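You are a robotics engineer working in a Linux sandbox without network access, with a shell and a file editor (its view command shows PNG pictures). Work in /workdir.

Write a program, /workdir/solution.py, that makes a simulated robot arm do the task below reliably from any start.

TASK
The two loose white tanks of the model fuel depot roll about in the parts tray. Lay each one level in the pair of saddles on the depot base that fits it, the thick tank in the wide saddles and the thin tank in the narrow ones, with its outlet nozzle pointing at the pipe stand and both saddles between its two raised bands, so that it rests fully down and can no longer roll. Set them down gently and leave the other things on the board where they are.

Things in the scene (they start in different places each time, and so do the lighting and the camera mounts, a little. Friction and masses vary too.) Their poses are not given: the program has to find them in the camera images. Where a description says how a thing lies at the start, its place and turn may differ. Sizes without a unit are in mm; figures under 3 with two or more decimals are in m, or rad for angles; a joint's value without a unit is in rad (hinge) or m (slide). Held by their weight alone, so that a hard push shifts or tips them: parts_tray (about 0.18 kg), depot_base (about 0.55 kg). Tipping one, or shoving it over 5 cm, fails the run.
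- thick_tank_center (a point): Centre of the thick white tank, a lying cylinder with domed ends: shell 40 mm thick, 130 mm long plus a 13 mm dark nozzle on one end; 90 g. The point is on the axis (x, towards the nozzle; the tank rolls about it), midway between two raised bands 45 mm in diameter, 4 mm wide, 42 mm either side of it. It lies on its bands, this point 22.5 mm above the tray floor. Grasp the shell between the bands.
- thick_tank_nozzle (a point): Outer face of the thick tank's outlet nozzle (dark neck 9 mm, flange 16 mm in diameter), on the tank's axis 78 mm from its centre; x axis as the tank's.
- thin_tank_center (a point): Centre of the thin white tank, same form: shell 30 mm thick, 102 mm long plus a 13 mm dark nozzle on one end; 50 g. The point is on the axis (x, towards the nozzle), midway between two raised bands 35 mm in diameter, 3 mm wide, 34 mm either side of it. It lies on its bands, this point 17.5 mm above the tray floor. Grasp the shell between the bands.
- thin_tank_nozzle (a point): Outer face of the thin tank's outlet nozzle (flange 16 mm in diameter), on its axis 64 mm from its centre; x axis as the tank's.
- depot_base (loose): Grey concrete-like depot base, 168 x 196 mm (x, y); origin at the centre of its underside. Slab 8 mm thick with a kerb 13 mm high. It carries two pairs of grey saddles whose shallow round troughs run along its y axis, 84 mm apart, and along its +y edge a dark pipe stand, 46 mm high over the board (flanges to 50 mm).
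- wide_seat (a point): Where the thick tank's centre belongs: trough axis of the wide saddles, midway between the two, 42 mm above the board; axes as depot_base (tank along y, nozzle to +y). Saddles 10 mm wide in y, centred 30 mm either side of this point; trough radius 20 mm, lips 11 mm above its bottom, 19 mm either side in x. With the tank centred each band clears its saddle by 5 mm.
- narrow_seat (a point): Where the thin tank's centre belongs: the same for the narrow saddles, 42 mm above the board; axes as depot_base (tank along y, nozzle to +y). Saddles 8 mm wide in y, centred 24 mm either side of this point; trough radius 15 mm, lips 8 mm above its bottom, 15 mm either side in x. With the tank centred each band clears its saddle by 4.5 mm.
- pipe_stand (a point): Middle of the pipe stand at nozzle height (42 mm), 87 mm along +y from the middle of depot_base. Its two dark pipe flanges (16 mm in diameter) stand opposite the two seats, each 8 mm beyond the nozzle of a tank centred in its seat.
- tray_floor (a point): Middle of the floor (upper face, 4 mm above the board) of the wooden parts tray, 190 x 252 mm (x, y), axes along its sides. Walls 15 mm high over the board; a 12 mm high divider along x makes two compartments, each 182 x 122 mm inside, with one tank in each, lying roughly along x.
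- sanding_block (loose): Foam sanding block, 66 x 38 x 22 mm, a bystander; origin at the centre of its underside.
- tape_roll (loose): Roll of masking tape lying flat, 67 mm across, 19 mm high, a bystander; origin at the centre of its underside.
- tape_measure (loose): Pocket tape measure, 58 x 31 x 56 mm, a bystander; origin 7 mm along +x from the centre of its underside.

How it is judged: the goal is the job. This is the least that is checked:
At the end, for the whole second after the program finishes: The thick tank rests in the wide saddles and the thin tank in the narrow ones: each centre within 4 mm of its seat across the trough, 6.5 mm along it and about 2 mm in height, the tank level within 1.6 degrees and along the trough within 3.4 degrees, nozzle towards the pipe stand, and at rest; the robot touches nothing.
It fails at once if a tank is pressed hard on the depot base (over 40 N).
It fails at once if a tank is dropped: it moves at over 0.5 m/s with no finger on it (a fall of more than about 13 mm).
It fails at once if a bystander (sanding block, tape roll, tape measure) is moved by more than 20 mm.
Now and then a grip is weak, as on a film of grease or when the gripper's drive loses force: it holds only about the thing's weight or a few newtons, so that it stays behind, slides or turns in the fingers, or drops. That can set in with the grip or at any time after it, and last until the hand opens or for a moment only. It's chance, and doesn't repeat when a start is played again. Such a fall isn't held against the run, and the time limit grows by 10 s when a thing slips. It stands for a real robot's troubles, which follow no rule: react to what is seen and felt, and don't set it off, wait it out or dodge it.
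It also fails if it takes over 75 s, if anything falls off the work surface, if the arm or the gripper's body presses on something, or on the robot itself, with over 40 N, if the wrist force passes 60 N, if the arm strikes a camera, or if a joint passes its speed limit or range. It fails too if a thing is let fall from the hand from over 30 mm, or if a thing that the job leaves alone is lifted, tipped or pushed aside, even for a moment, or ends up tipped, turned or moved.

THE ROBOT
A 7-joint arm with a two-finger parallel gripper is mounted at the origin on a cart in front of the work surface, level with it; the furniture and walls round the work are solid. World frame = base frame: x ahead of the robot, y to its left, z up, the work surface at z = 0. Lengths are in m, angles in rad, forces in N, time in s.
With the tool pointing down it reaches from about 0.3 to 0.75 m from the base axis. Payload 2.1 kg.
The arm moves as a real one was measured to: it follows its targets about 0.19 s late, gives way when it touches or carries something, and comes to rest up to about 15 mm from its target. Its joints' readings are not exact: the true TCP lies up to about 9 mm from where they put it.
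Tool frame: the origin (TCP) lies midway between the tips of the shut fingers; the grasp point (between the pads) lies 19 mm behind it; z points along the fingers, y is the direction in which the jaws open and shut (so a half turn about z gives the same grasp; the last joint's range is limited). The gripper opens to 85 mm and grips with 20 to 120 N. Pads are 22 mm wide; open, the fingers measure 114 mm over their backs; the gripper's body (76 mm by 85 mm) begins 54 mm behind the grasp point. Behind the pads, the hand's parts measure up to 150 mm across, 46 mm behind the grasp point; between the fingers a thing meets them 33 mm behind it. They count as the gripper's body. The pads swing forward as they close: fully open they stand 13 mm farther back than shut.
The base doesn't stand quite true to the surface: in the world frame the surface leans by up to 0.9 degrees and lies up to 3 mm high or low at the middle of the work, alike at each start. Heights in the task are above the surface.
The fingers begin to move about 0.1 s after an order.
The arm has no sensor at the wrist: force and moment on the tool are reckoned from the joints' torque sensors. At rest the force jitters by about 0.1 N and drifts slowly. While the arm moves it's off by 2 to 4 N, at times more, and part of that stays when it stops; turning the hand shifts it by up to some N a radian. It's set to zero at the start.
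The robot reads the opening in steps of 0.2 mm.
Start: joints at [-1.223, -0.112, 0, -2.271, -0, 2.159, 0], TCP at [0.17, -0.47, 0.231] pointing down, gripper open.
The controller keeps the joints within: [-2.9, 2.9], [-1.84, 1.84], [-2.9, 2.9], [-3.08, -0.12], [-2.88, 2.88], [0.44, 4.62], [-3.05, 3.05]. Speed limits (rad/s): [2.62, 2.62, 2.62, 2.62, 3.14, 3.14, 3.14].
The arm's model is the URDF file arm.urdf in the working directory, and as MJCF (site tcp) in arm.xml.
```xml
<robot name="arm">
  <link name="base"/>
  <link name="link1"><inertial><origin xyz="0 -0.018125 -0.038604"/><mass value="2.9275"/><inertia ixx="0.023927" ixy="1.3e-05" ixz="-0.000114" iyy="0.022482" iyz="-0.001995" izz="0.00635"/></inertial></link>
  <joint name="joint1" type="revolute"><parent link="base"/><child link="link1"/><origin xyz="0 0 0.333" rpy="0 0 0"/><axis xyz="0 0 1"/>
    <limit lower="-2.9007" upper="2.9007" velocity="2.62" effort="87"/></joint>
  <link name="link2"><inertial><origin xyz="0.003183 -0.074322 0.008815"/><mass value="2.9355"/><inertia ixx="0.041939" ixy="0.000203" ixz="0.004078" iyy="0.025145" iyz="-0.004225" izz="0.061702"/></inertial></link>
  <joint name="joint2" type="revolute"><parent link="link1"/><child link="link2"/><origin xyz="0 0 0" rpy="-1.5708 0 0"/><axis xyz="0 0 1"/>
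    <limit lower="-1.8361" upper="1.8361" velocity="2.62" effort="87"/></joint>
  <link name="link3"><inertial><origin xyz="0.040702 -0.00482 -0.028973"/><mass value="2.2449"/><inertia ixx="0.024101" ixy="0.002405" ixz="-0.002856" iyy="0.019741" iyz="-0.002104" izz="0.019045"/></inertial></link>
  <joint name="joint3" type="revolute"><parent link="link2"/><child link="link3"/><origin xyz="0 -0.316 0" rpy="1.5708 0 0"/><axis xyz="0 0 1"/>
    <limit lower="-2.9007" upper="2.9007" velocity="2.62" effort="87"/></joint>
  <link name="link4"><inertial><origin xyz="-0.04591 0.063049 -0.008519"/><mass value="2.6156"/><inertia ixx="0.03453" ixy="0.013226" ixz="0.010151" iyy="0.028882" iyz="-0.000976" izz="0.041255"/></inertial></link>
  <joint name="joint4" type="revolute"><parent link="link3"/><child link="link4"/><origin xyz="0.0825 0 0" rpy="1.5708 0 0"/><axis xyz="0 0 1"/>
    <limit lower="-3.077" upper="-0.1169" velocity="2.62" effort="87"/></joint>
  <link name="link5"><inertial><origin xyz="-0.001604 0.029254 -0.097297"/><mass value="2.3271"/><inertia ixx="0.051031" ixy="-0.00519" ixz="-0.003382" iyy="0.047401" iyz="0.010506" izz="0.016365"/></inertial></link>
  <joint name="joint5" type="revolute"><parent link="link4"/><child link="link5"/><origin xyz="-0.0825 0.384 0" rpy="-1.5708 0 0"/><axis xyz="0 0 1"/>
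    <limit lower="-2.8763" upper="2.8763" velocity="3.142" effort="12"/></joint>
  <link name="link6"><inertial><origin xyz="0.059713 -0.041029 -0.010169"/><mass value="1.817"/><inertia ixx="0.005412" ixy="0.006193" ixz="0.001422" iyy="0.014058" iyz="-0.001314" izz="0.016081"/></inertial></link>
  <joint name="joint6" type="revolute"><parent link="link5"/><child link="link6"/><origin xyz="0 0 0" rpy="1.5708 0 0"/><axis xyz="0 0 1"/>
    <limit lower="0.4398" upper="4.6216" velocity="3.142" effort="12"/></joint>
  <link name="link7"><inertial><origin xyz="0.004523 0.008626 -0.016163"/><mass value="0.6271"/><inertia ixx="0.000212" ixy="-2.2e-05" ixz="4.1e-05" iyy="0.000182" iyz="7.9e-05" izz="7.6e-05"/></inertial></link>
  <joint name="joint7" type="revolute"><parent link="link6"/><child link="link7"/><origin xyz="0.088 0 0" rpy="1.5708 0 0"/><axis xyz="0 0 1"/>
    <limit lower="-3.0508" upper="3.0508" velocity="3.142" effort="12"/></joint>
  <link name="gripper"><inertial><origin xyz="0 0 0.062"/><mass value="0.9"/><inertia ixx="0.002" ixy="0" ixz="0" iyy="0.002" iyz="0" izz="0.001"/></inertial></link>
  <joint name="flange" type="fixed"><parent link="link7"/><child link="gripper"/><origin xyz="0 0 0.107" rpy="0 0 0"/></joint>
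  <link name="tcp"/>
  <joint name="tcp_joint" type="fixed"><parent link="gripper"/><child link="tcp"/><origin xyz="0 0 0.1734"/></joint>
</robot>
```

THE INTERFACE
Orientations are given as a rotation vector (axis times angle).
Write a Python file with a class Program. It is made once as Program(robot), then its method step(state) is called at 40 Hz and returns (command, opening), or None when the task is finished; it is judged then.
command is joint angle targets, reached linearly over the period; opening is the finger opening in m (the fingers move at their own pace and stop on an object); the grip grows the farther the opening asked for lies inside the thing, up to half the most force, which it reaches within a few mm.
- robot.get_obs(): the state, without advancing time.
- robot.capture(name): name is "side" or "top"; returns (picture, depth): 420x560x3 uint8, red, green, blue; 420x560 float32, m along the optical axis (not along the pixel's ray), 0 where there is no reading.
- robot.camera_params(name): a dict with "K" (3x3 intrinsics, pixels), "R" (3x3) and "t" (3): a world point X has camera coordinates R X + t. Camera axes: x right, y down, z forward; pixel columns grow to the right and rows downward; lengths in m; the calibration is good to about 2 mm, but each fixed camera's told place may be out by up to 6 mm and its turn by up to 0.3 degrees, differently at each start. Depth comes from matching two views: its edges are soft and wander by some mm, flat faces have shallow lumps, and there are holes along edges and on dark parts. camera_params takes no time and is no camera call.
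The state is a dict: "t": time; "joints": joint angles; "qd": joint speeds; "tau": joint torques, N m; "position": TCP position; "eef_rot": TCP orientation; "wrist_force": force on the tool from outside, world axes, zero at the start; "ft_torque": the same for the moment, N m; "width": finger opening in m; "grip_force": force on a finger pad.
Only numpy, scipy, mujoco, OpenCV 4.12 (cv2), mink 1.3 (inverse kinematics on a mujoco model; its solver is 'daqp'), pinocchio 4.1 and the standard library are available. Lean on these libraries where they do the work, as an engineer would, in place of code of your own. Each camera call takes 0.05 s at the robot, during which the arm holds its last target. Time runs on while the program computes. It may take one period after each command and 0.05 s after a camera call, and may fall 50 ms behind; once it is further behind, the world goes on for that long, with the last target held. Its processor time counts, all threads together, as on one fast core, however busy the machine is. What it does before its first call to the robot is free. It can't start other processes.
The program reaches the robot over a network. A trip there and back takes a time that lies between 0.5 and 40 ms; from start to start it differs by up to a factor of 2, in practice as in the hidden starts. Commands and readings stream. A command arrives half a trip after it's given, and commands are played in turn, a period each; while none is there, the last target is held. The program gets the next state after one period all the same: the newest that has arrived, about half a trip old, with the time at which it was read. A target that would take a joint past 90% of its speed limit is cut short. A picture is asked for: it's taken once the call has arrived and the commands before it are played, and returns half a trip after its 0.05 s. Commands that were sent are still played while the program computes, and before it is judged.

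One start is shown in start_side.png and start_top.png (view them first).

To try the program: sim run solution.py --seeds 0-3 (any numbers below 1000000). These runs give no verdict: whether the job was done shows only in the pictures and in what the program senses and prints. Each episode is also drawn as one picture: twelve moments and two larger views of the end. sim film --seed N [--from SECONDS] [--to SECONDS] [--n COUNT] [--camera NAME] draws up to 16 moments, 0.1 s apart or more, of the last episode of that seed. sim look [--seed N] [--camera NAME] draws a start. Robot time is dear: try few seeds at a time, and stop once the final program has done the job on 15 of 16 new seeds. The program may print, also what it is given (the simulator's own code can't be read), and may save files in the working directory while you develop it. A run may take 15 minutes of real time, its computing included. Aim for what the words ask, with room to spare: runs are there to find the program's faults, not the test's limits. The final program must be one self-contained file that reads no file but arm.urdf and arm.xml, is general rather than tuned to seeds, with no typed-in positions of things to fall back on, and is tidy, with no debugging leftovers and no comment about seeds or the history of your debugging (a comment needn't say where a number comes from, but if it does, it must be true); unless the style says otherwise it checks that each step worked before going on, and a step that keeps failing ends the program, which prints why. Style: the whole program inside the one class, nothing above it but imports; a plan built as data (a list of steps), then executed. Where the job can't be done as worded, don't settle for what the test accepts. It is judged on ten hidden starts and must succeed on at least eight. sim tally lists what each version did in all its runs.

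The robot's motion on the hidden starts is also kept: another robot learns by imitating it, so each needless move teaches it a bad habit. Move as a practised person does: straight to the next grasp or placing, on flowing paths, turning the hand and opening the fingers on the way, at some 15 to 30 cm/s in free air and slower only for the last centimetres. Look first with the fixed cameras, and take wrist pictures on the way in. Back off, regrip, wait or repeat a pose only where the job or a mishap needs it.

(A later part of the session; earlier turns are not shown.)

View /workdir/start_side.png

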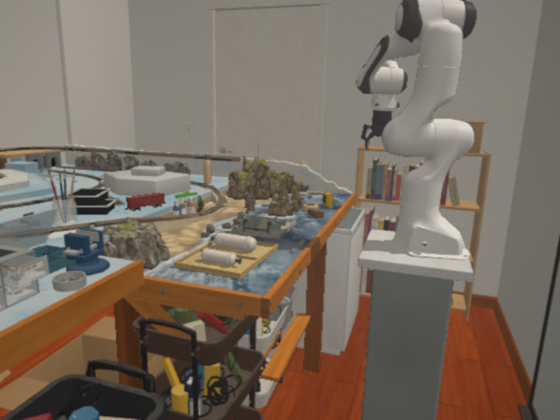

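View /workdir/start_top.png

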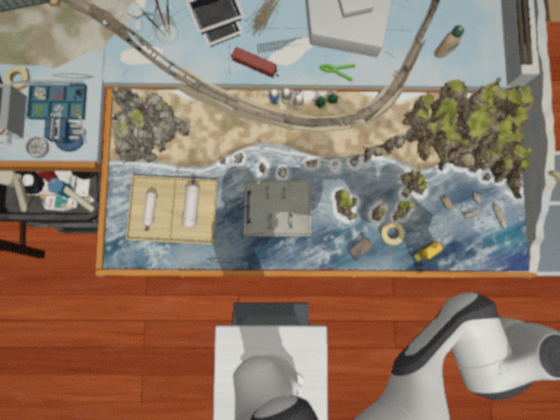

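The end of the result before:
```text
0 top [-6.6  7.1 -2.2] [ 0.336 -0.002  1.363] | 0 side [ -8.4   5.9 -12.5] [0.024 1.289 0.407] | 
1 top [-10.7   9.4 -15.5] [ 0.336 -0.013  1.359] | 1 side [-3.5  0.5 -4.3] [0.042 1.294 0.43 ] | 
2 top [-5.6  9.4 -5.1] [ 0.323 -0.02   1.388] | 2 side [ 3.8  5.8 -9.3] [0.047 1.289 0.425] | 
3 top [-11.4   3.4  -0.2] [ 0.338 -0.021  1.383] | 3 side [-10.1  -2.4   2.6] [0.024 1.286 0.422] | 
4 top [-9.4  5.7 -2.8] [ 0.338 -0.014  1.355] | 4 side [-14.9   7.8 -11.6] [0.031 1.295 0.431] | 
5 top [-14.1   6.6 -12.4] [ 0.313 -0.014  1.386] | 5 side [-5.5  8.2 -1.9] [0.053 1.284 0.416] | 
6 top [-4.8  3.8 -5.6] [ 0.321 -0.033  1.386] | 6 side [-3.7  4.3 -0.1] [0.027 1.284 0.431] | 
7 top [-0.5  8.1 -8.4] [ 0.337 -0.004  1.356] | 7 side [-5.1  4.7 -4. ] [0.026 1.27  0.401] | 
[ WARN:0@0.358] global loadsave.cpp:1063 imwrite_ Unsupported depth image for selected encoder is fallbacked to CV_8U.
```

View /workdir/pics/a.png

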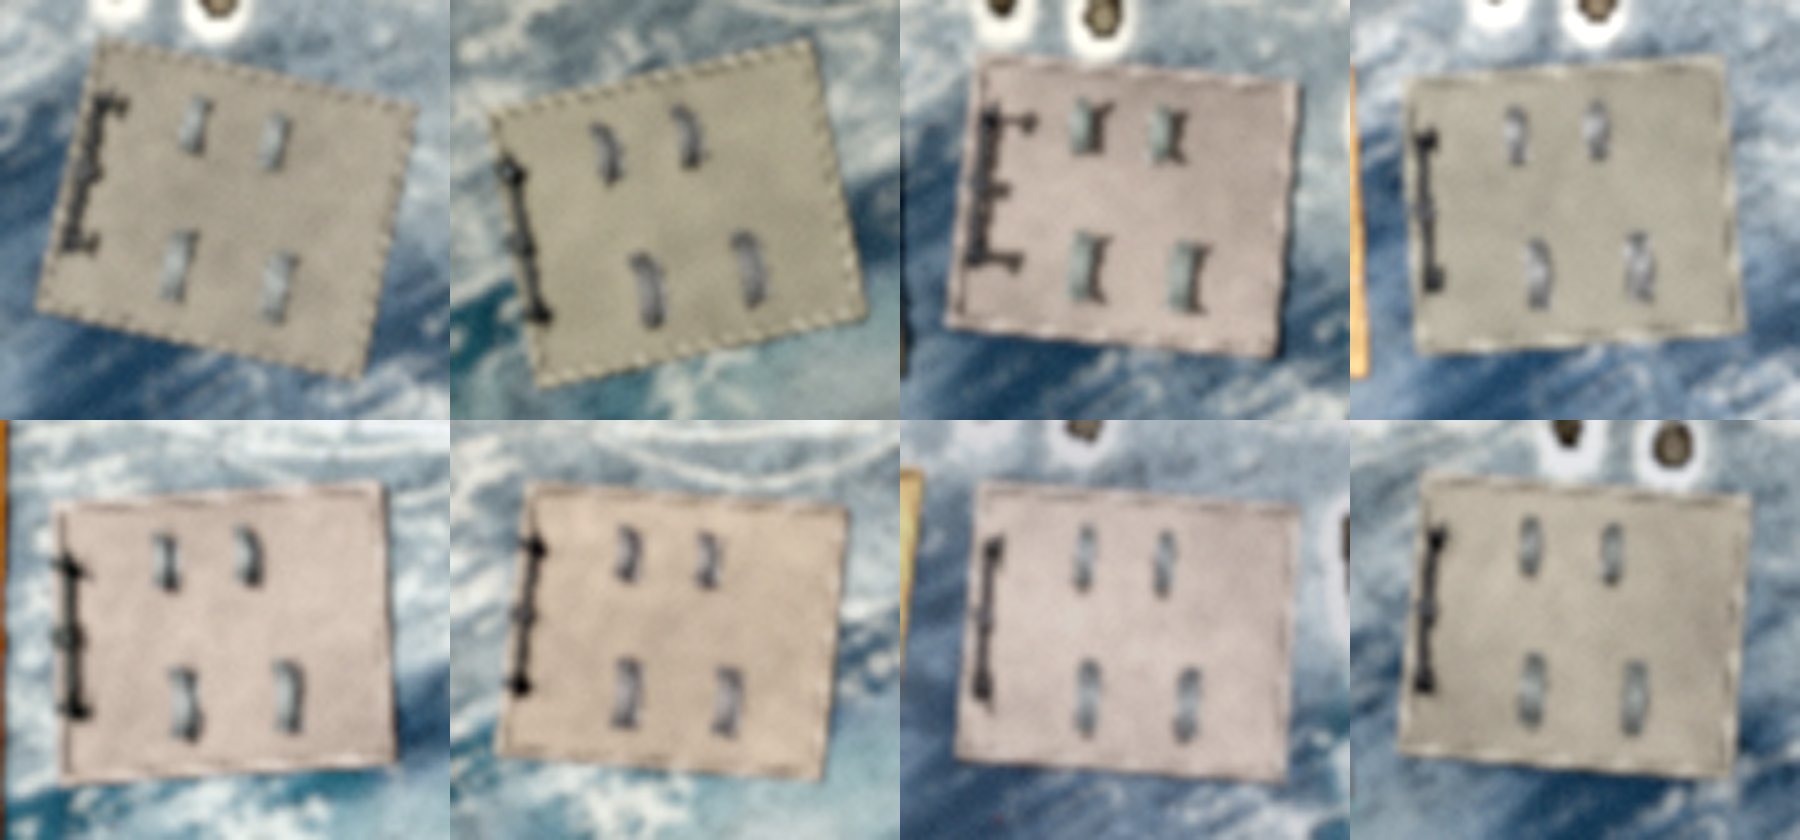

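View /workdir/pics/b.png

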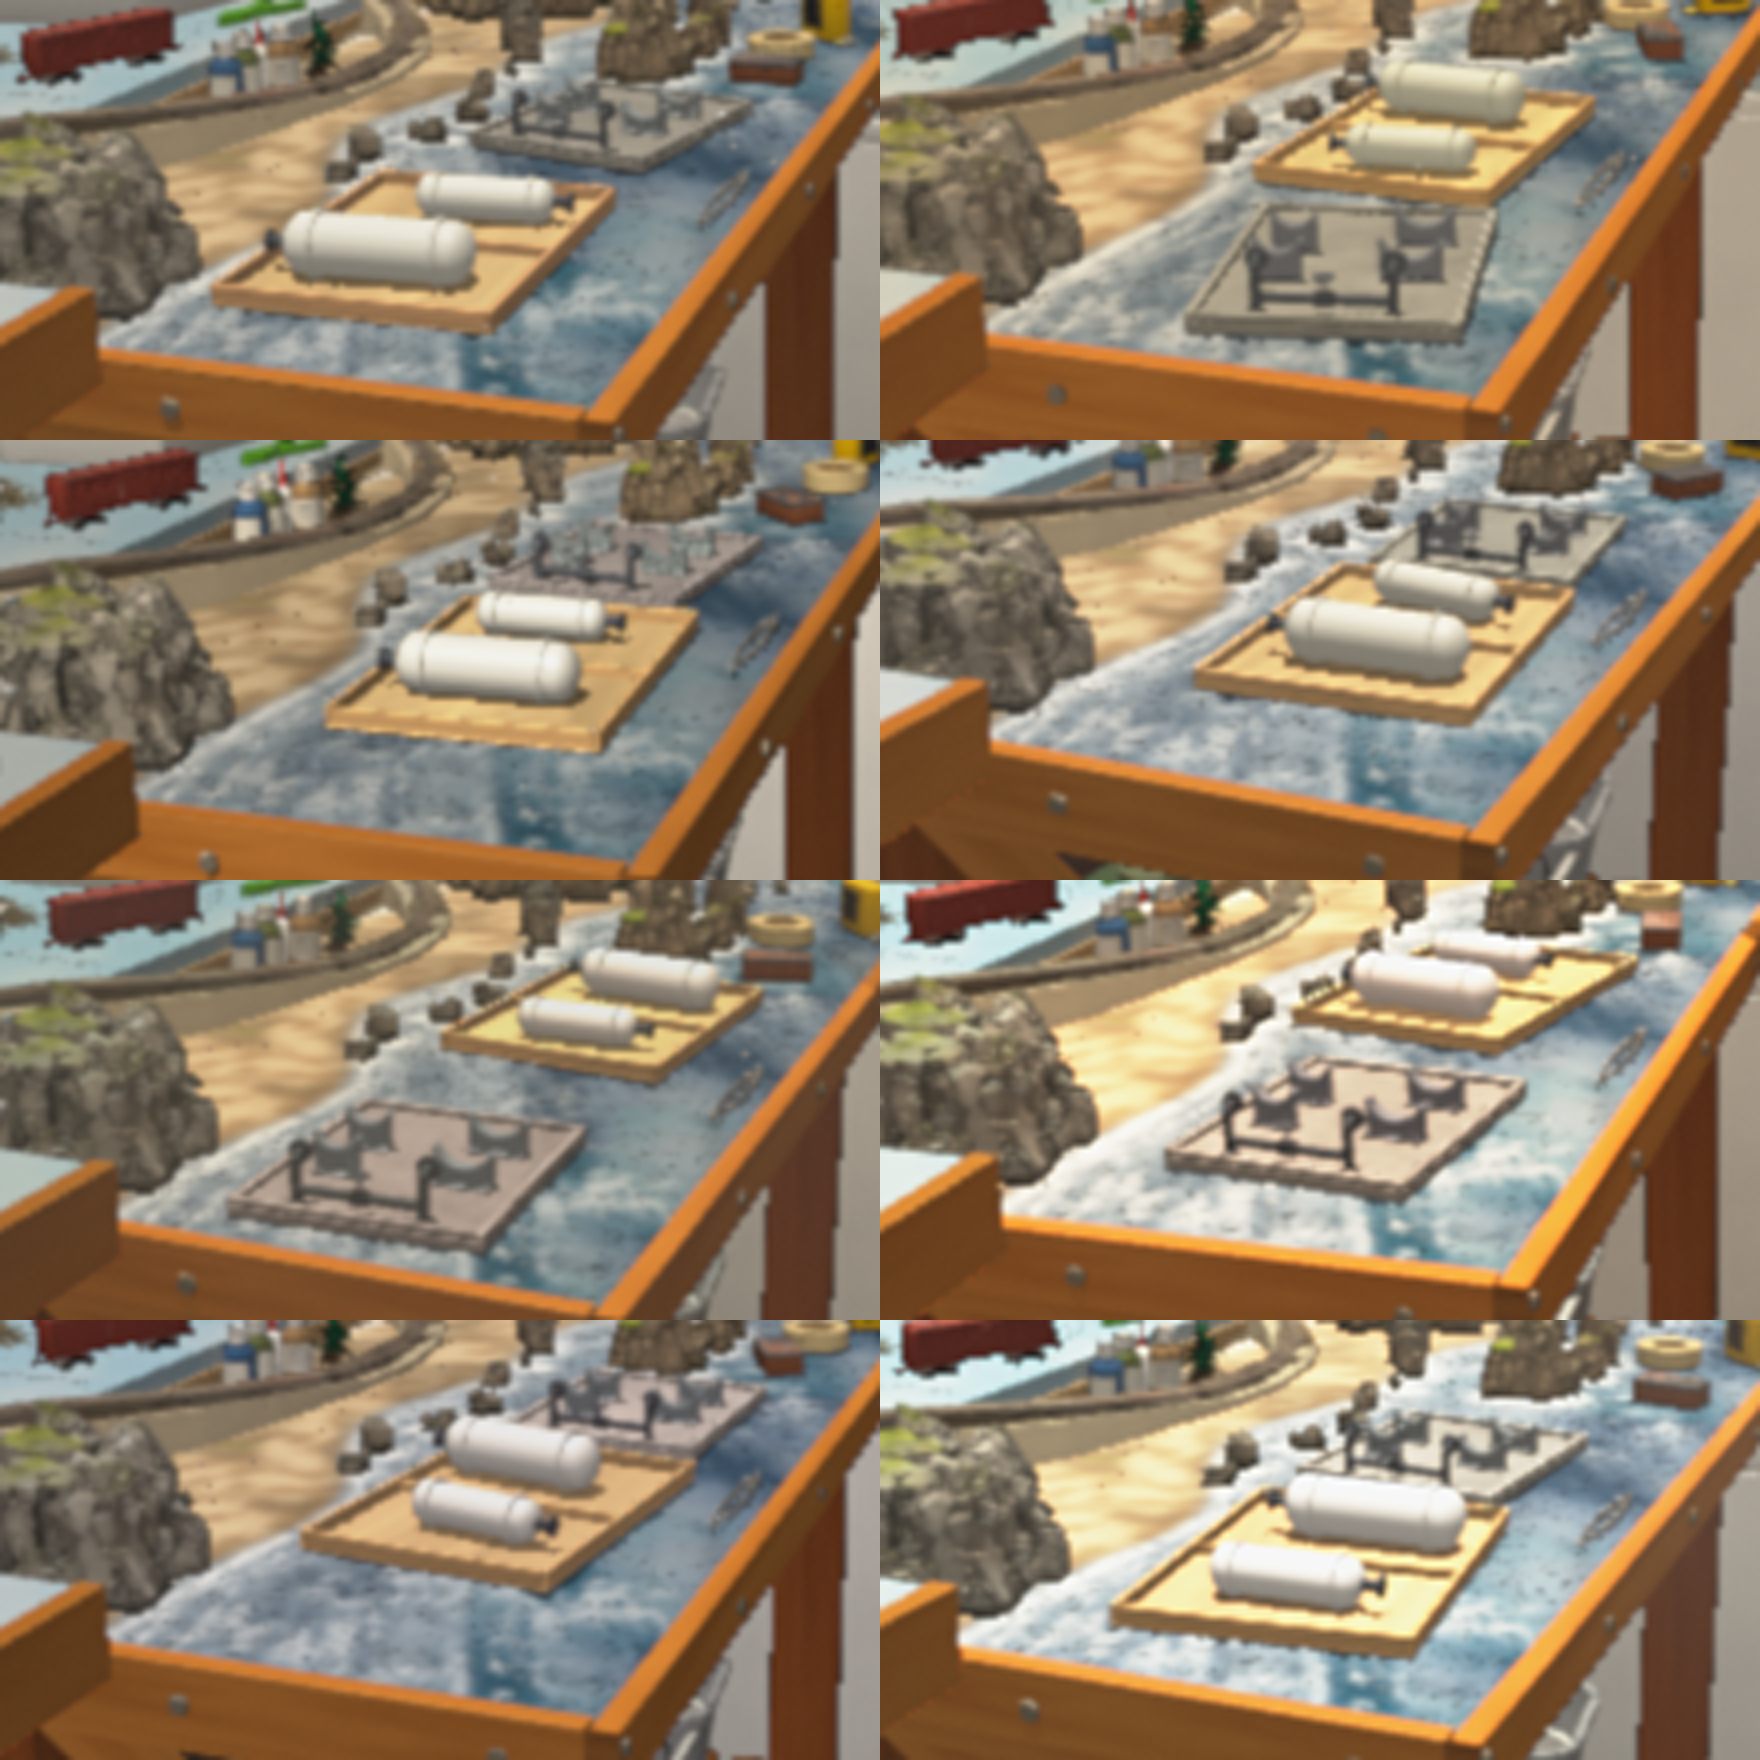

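```bash
cd /workdir; cat > dev/per.py <<'E'
import pickle, numpy as np, cv2, time
from scipy.optimize import least_squares
def proj(p,X):
    c=(X@p['R'].T+p['t'])@p['K'].T
    return c[...,:2]/c[...,2:]
def samp(im,uv):
    uv=uv.astype(np.float32)
    return cv2.remap(im,uv[...,0],uv[...,1],cv2.INTER_LINEAR,borderMode=cv2.BORDER_REPLICATE)
def cloud(d,p):
    K,R,t=p['K'],p['R'],p['t']
    v,u=np.mgrid[:420,:560]
    c=np.stack([(u-K[0,2])/K[0,0]*d,(v-K[1,2])/K[1,1]*d,d],-1)
    return (c-t)@R
def Rz(a): return np.array([[np.cos(a),-np.sin(a),0],[np.sin(a),np.cos(a),0],[0,0,1]])
def plane(P,de):
    r=np.hypot(P[...,0],P[...,1])
    m=(de>0)&(P[...,0]>.3)&(r<.75)&(abs(P[...,2])<.03)
    Q=P[m][::3]; A=np.c_[Q[:,:2],np.ones(len(Q))]; k=np.ones(len(Q),bool)
    for i in range(8):
        c=np.linalg.lstsq(A[k],Q[k,2],rcond=None)[0]; r=Q[:,2]-A@c; k=(r<.004)&(r>-.009)
    return c
def lift(c,X):
    X=np.array(X,float); X[...,2]+=X[...,:2]@c[:2]+c[2]; return X
def coarse_depot(im,p,c):
    s=.004; g=im.mean(2)
    ty,tx=np.meshgrid(np.arange(-22,24)*s,np.arange(-19,20)*s)
    T=np.ones(tx.shape,np.float32)
    T[(abs(ty-.085)<.005)&(abs(tx)<.05)]=.3
    for x,y,d,w in((-.042,-.008,.03,.019),(.042,.006,.024,.015)):
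        T[(abs(tx-x)<w)&(abs(abs(ty-y)-d)<.005)]=.75
    T=cv2.GaussianBlur(T,(0,0),1.1)
    Y,X=np.meshgrid(np.arange(-.7,.7,s),np.arange(.2,.8,s))
    O=samp(g,proj(p,lift(c,np.stack([X,Y,X*0+.025],-1))))
    O=cv2.GaussianBlur(O,(0,0),.7)
    best=(-1,)
    n=71
    for a in np.radians(np.arange(0,360,6)):
        M=cv2.getRotationMatrix2D((22,19),np.degrees(a),1); M[:,2]+=np.array([n//2-22,n//2-19])
        W=cv2.warpAffine(np.ones_like(T),M,(n,n),flags=cv2.INTER_NEAREST)
        TT=cv2.warpAffine(T,M,(n,n),borderMode=cv2.BORDER_REPLICATE)
        TT=(TT-(TT*W).sum()/W.sum())*W; TT/=np.linalg.norm(TT)
        num=cv2.filter2D(O,-1,TT); m1=cv2.filter2D(O,-1,W); m2=cv2.filter2D(O*O,-1,W)
        r=num/np.sqrt(np.maximum(m2-m1*m1/W.sum(),0)+9*W.sum())
        i=np.unravel_index(r.argmax(),r.shape)
        if r[i]>best[0]: best=(r[i],X[i],Y[i],a)
    return best
def fine_depot(im,p,c,pose,dbg=None):
    pose=np.array(pose); eye=-p['R'].T@p['t']; half=np.array([.084,.098])
    off=np.arange(-.012,.01201,.0005)
    for it in range(4):
        A=[];b=[];w=[]
        R=Rz(pose[2])[:2,:2]
        for ax in(0,1):
            for sg in(-1,1):
                n=R[:,ax]*sg; t=R[:,1-ax]; mid=pose[:2]+n*half[ax]
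                z=0. if (eye[:2]-mid)@n>0 else .013
                al=np.linspace(-1,1,48)*(half[1-ax]-.008)
                xy=mid+al[:,None,None]*t+off[None,:,None]*n
                pr=samp(im,proj(p,lift(c,np.dstack([xy,np.full(xy.shape[:2],z)])))).reshape(6,8,-1,3).mean(1)
                for k in range(6):
                    ins=pr[k,:8].mean(0); ins/=np.linalg.norm(ins)
                    ch=pr[k]/(pr[k]@ins)[:,None]-ins
                    d=ch[-14:-6].mean(0); s=ch@d/np.linalg.norm(d)
                    g=np.gradient(cv2.GaussianBlur(s[None],(0,0),2)[0])
                    j=g[6:-6].argmax()+6; ww=np.maximum(g-.5*g[j],0)*(abs(off-off[j])<.005)
                    e=(ww@off)/max(ww.sum(),1e-9)
                    a=al.reshape(6,8).mean(1)[k]
                    A.append([*n,a*(n[1]*t[0]-n[0]*t[1]),half[ax]/.09]); b.append(e); w.append(min(g[j]/.004,1))
        A,b,w=map(np.array,(A,b,w))
        r=least_squares(lambda x:w*(A@x-b),np.zeros(4),loss='soft_l1',f_scale=.0005,x_scale=.001)
        pose+=r.x[:3]
    return pose,r.x[3],(b-A@r.x),w
if __name__=="__main__":
  tiles=[];acc=[]
  np.set_printoptions(precision=1,suppress=True,linewidth=200)
  for s in range(8):
    d=pickle.load(open(f'data/s{s}.pkl','rb')); p=d['top_p']
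    im=np.mean([x[0] for x in d['top']],0).astype(np.float32); de=d['top'][0][1]
    c=plane(cloud(de,p),de); t0=time.time()
    b=coarse_depot(im,p,c); t1=time.time()
    pose,gr,res,w=fine_depot(im,p,c,b[1:])
    print(s,np.array(b)*1000,pose*1000,'grow',round(gr*1000,2),round(t1-t0,2),round(time.time()-t1,2)); print('   ',res*1000, w.mean())
    row=[]
    for z in (.028,):
        Y,X=np.meshgrid(np.arange(.11,-.11,-.0005),np.arange(.1,-.1,-.0005))
        W=np.stack([X,Y,X*0+z],-1)@Rz(pose[2]).T+[*pose[:2],0]
        o=samp(im,proj(p,lift(c,W))); acc.append(o); o=o.copy()
        for x in(-.042,0,.042): cv2.line(o,(0,int((.1-x)*2000)),(440,int((.1-x)*2000)),(255,0,0))
        for y in(-.038,.022,-.018,.03,.087): cv2.line(o,(int((.11-y)*2000),0),(int((.11-y)*2000),400),(255,0,0))
        tiles.append(o[...,::-1])
  cv2.imwrite('pics/a.png',np.vstack([np.hstack(tiles[i:i+4]) for i in (0,4)]).astype(np.uint8))
E
python dev/per.py
```

View /workdir/pics/a.png

```text
0 [ 836.   476.   -40.  6073.7] [ 475.4  -35.6 6074.5] grow 0.8 0.54 0.01
    [-0.2 -0.9 -0.4  0.6  0.4 -0.4 -0.6 -0.5  0.4  0.3 -0.1 -0.3  0.9  1.2  0.3 -0.3 -0.4 -0.1  0.6  0.4  1.   0.2 -0.6 -1.4] 0.9999365384380022
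1 [803.8 440.  352.  209.4] [439.4 353.9 203.9] grow 1.11 0.55 0.01
    [ 0.5  0.3 -0.5 -0.2  0.8  0.3  0.1  0.1  0.6 -0.   1.2 -0.4 -0.2  1.1  0.4 -1.  -1.  -0.5  0.7  0.   0.  -0.8 -0.8 -2.1] 0.9782934114336967
2 [ 813.3  276.   696.  4712.4] [ 272.8  691.2 4709.4] grow 0.11 0.54 0.01
    [-1.8 -0.4  3.2  3.4 -2.4 -1.  -7.3  2.7 -8.1 -6.9  5.5  3.2  5.6 -4.7 -0.3 -1.2 -4.3  2.6  1.6 -2.3 -7.3  1.1 -1.5  0.7] 0.512480872993668
3 [ 829.8  276.   696.  4712.4] [ 274.7  701.2 4697.1] grow -0.12 0.53 0.01
    [ 1.5  0.1 -9.1 -6.7  0.8  3.1  0.3 -0.7 -6.1  5.2  8.2 -4.2 -7.2  0.1  0.5  2.  -3.4 -3.6  0.1 -3.  -7.6  3.9  0.   1.4] 0.5532754957675934
4 [ 836.   276.   696.  4712.4] [ 277.8  702.7 4669.5] grow -3.62 0.53 0.01
    [-1.5  0.   2.4  1.7  1.4  7.9  4.9  9.7  4.1 -1.1  6.1  4.7 -1.6 -3.3 -3.6  3.1  1.6 -2.   0.1 -1.4 -5.5  3.8 -0.9  2.2] 0.6035396320124468
5 [ 824.9  468.   308.  6178.5] [ 470.9  310.3 6184.8] grow 0.39 0.54 0.01
    [-0.5  0.5  0.2  0.3 -0.4 -0.1  0.  -0.4 -0.4 -0.   1.   0.2 -0.   0.4  0.5  0.1 -0.7 -0.6  0.9 -0.4 -0.1 -0.6 -0.   0.5] 0.9971252828836441
6 [ 828.8  268.   696.  4712.4] [ 267.2  704.7 4675.8] grow -1.7 0.54 0.01
    [ 0.1 -0.9  3.2  5.1  4.6 -9.2 -5.5 -3.   0.9  3.9 -4.4  6.4  0.2  0.8  1.3 -0.1 -1.1 -0.9  5.6  0.7 -3.2 -6.8 -0.3  3.9] 0.6369042679046591
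7 [ 796.6  492.    28.  6178.5] [ 495.    27.9 6188.5] grow 1.49 0.53 0.01
    [-0.8  0.5  0.7  0.3 -0.3 -0.8  0.6 -1.3  0.2 -1.1  0.4 -0.8  1.6  0.4  0.1  0.  -0.6 -0.7  0.4  1.1  0.4 -0.2 -0.8 -0.7] 0.9677433768908182
```

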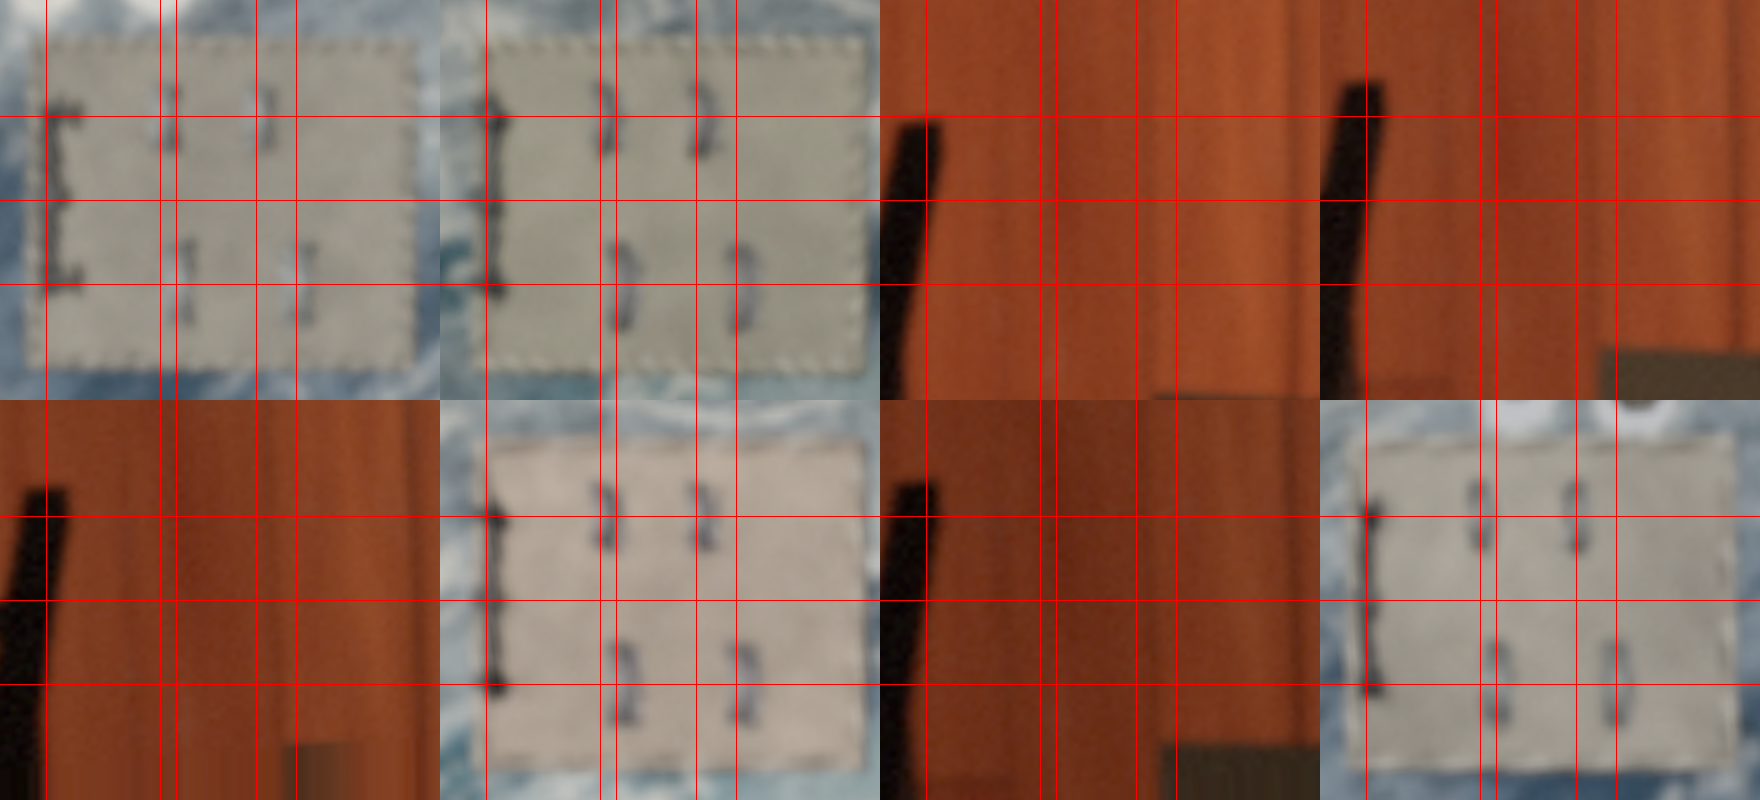

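```bash
cd /workdir; python - <<'E'
s=open('dev/per.py').read()
s=s.replace("def coarse_depot(im,p,c):","def coarse_depot(im,p,c,H):")
s=s.replace("    best=(-1,)","    h=samp(H,proj(p,lift(c,np.stack([X,Y,X*0+.01],-1)))); ok=cv2.blur(((h>0)&(h<.05)).astype(np.float32),(35,35))>.85\n    best=(-1,)")
s=s.replace("        i=np.unravel","        r=r*ok\n        i=np.unravel")
s=s.replace("b=coarse_depot(im,p,c)","P=cloud(de,p);H=(P[...,2]-P[...,:2]@c[:2]-c[2]).astype(np.float32);b=coarse_depot(im,p,c,H)")
s=s.replace("(-.042,0,.042)","(-.044,-.002,.040)").replace("(-.038,.022,-.018,.03,.087)","(-.04,.02,-.02,.028,.087)")
s=s.replace("    row=[]","""    for nm,x0,y0,dy,w,zz in(('wide',-.044,-.01,.03,.019,.02),('nar',.04,.004,.024,.015,.022)):
        o=[]
        for sg in(-1,1):
            Y,X=np.meshgrid(y0+sg*dy+np.arange(-.016,.0161,.0005),x0+np.arange(-.028,.0281,.0005))
            q=samp(im,proj(p,lift(c,np.stack([X,Y,X*0+zz],-1)@Rz(pose[2]).T+[*pose[:2],0])))
            bg=np.median(np.r_[q[0],q[-1],q[:,0],q[:,-1]],0)
            k=q[...,2]-q[...,0]*bg[2]/bg[0]; k=np.maximum(k-.3*k.max(),0)
            o.append([(k*X).sum()/k.sum(),(k*Y).sum()/k.sum()])
        print('     ',nm,np.mean(o,0)*1000,end='')
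    print()""")
open('dev/per.py','w').write(s)
E
python dev/per.py
```

View /workdir/pics/a.png

```text
0 [ 836.   476.   -40.  6073.7] [ 475.4  -35.6 6074.5] grow 0.8 0.57 0.01
    [-0.2 -0.9 -0.4  0.6  0.4 -0.4 -0.6 -0.5  0.4  0.3 -0.1 -0.3  0.9  1.2  0.3 -0.3 -0.4 -0.1  0.6  0.4  1.   0.2 -0.6 -1.4] 0.9999365384380022
      wide [-40.4  -7.4]      nar [43.1  5.9]
1 [803.8 440.  352.  209.4] [439.4 353.9 203.9] grow 1.11 0.57 0.01
    [ 0.5  0.3 -0.5 -0.2  0.8  0.3  0.1  0.1  0.6 -0.   1.2 -0.4 -0.2  1.1  0.4 -1.  -1.  -0.5  0.7  0.   0.  -0.8 -0.8 -2.1] 0.9782934114336967
      wide [-42.4 -10.1]      nar [42.4  3.8]
2 [ 756.7  488.   -44.  6178.5] [ 487.8  -38.5 6160.5] grow 2.24 0.56 0.01
    [-0.8 -0.3 -1.5  0.   0.3 -0.4 -0.9  0.   0.1 -2.  -0.7 -1.5  0.4  0.8  0.3 -0.4 -0.1  0.6  1.1  0.5  1.2  0.6 -0.2 -1.3] 0.964417353272438
      wide [-41.2  -7.2]      nar [43.6  6.4]
3 [782.8 472.  -20.    0. ] [473.9 -18.8  60.3] grow 1.06 0.56 0.01
    [ 0.3  0.3 -0.3  0.6  0.3 -0.3  0.6  0.7 -0.3  0.7  0.  -0.6  0.1 -0.  -0.4 -0.3  0.2 -0.4  0.1 -0.  -0.1  0.5 -0.9 -2.1] 0.9944523101051649
      wide [-39.8  -7.6]      nar [43.1  5.9]
4 [814.8 476.  352.    0. ] [479.5 359.   39.7] grow -0.22 0.57 0.01
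    [ 2.6  1.8  0.8 -0.3 -0.   0.2  0.4  0.2  0.8  0.9 -0.  -0.   0.4 -0.6 -0.9 -1.   0.1 -0.3 -0.7 -0.5  0.4 -0.2 -0.3 -1.1] 0.9594130367040634
      wide [-40.8  -8.6]      nar [43.   4.9]
5 [ 824.9  468.   308.  6178.5] [ 470.9  310.3 6184.8] grow 0.39 0.57 0.01
    [-0.5  0.5  0.2  0.3 -0.4 -0.1  0.  -0.4 -0.4 -0.   1.   0.2 -0.   0.4  0.5  0.1 -0.7 -0.6  0.9 -0.4 -0.1 -0.6 -0.   0.5] 0.9971252828836441
      wide [-41.9  -9.9]      nar [42.1  4.3]
6 [761.1 472.  -64.    0. ] [470.2 -62.5 -48.7] grow 1.71 0.56 0.01
    [-0.6  0.2 -0.1 -0.5  0.5  1.  -0.7 -0.4 -0.2  0.5  0.3  0.8  1.1  1.2 -0.1 -0.2 -0.7 -0.6  0.5  0.4 -0.3 -0.1 -0.2 -0.4] 0.9993158131837845
      wide [-42.2  -8.5]      nar [42.9  5.2]
7 [ 796.6  492.    28.  6178.5] [ 495.    27.9 6188.5] grow 1.49 0.55 0.01
    [-0.8  0.5  0.7  0.3 -0.3 -0.8  0.6 -1.3  0.2 -1.1  0.4 -0.8  1.6  0.4  0.1  0.  -0.6 -0.7  0.4  1.1  0.4 -0.2 -0.8 -0.7] 0.9677433768908182
      wide [-40.4  -8.3]      nar [43.5  5.9]
```

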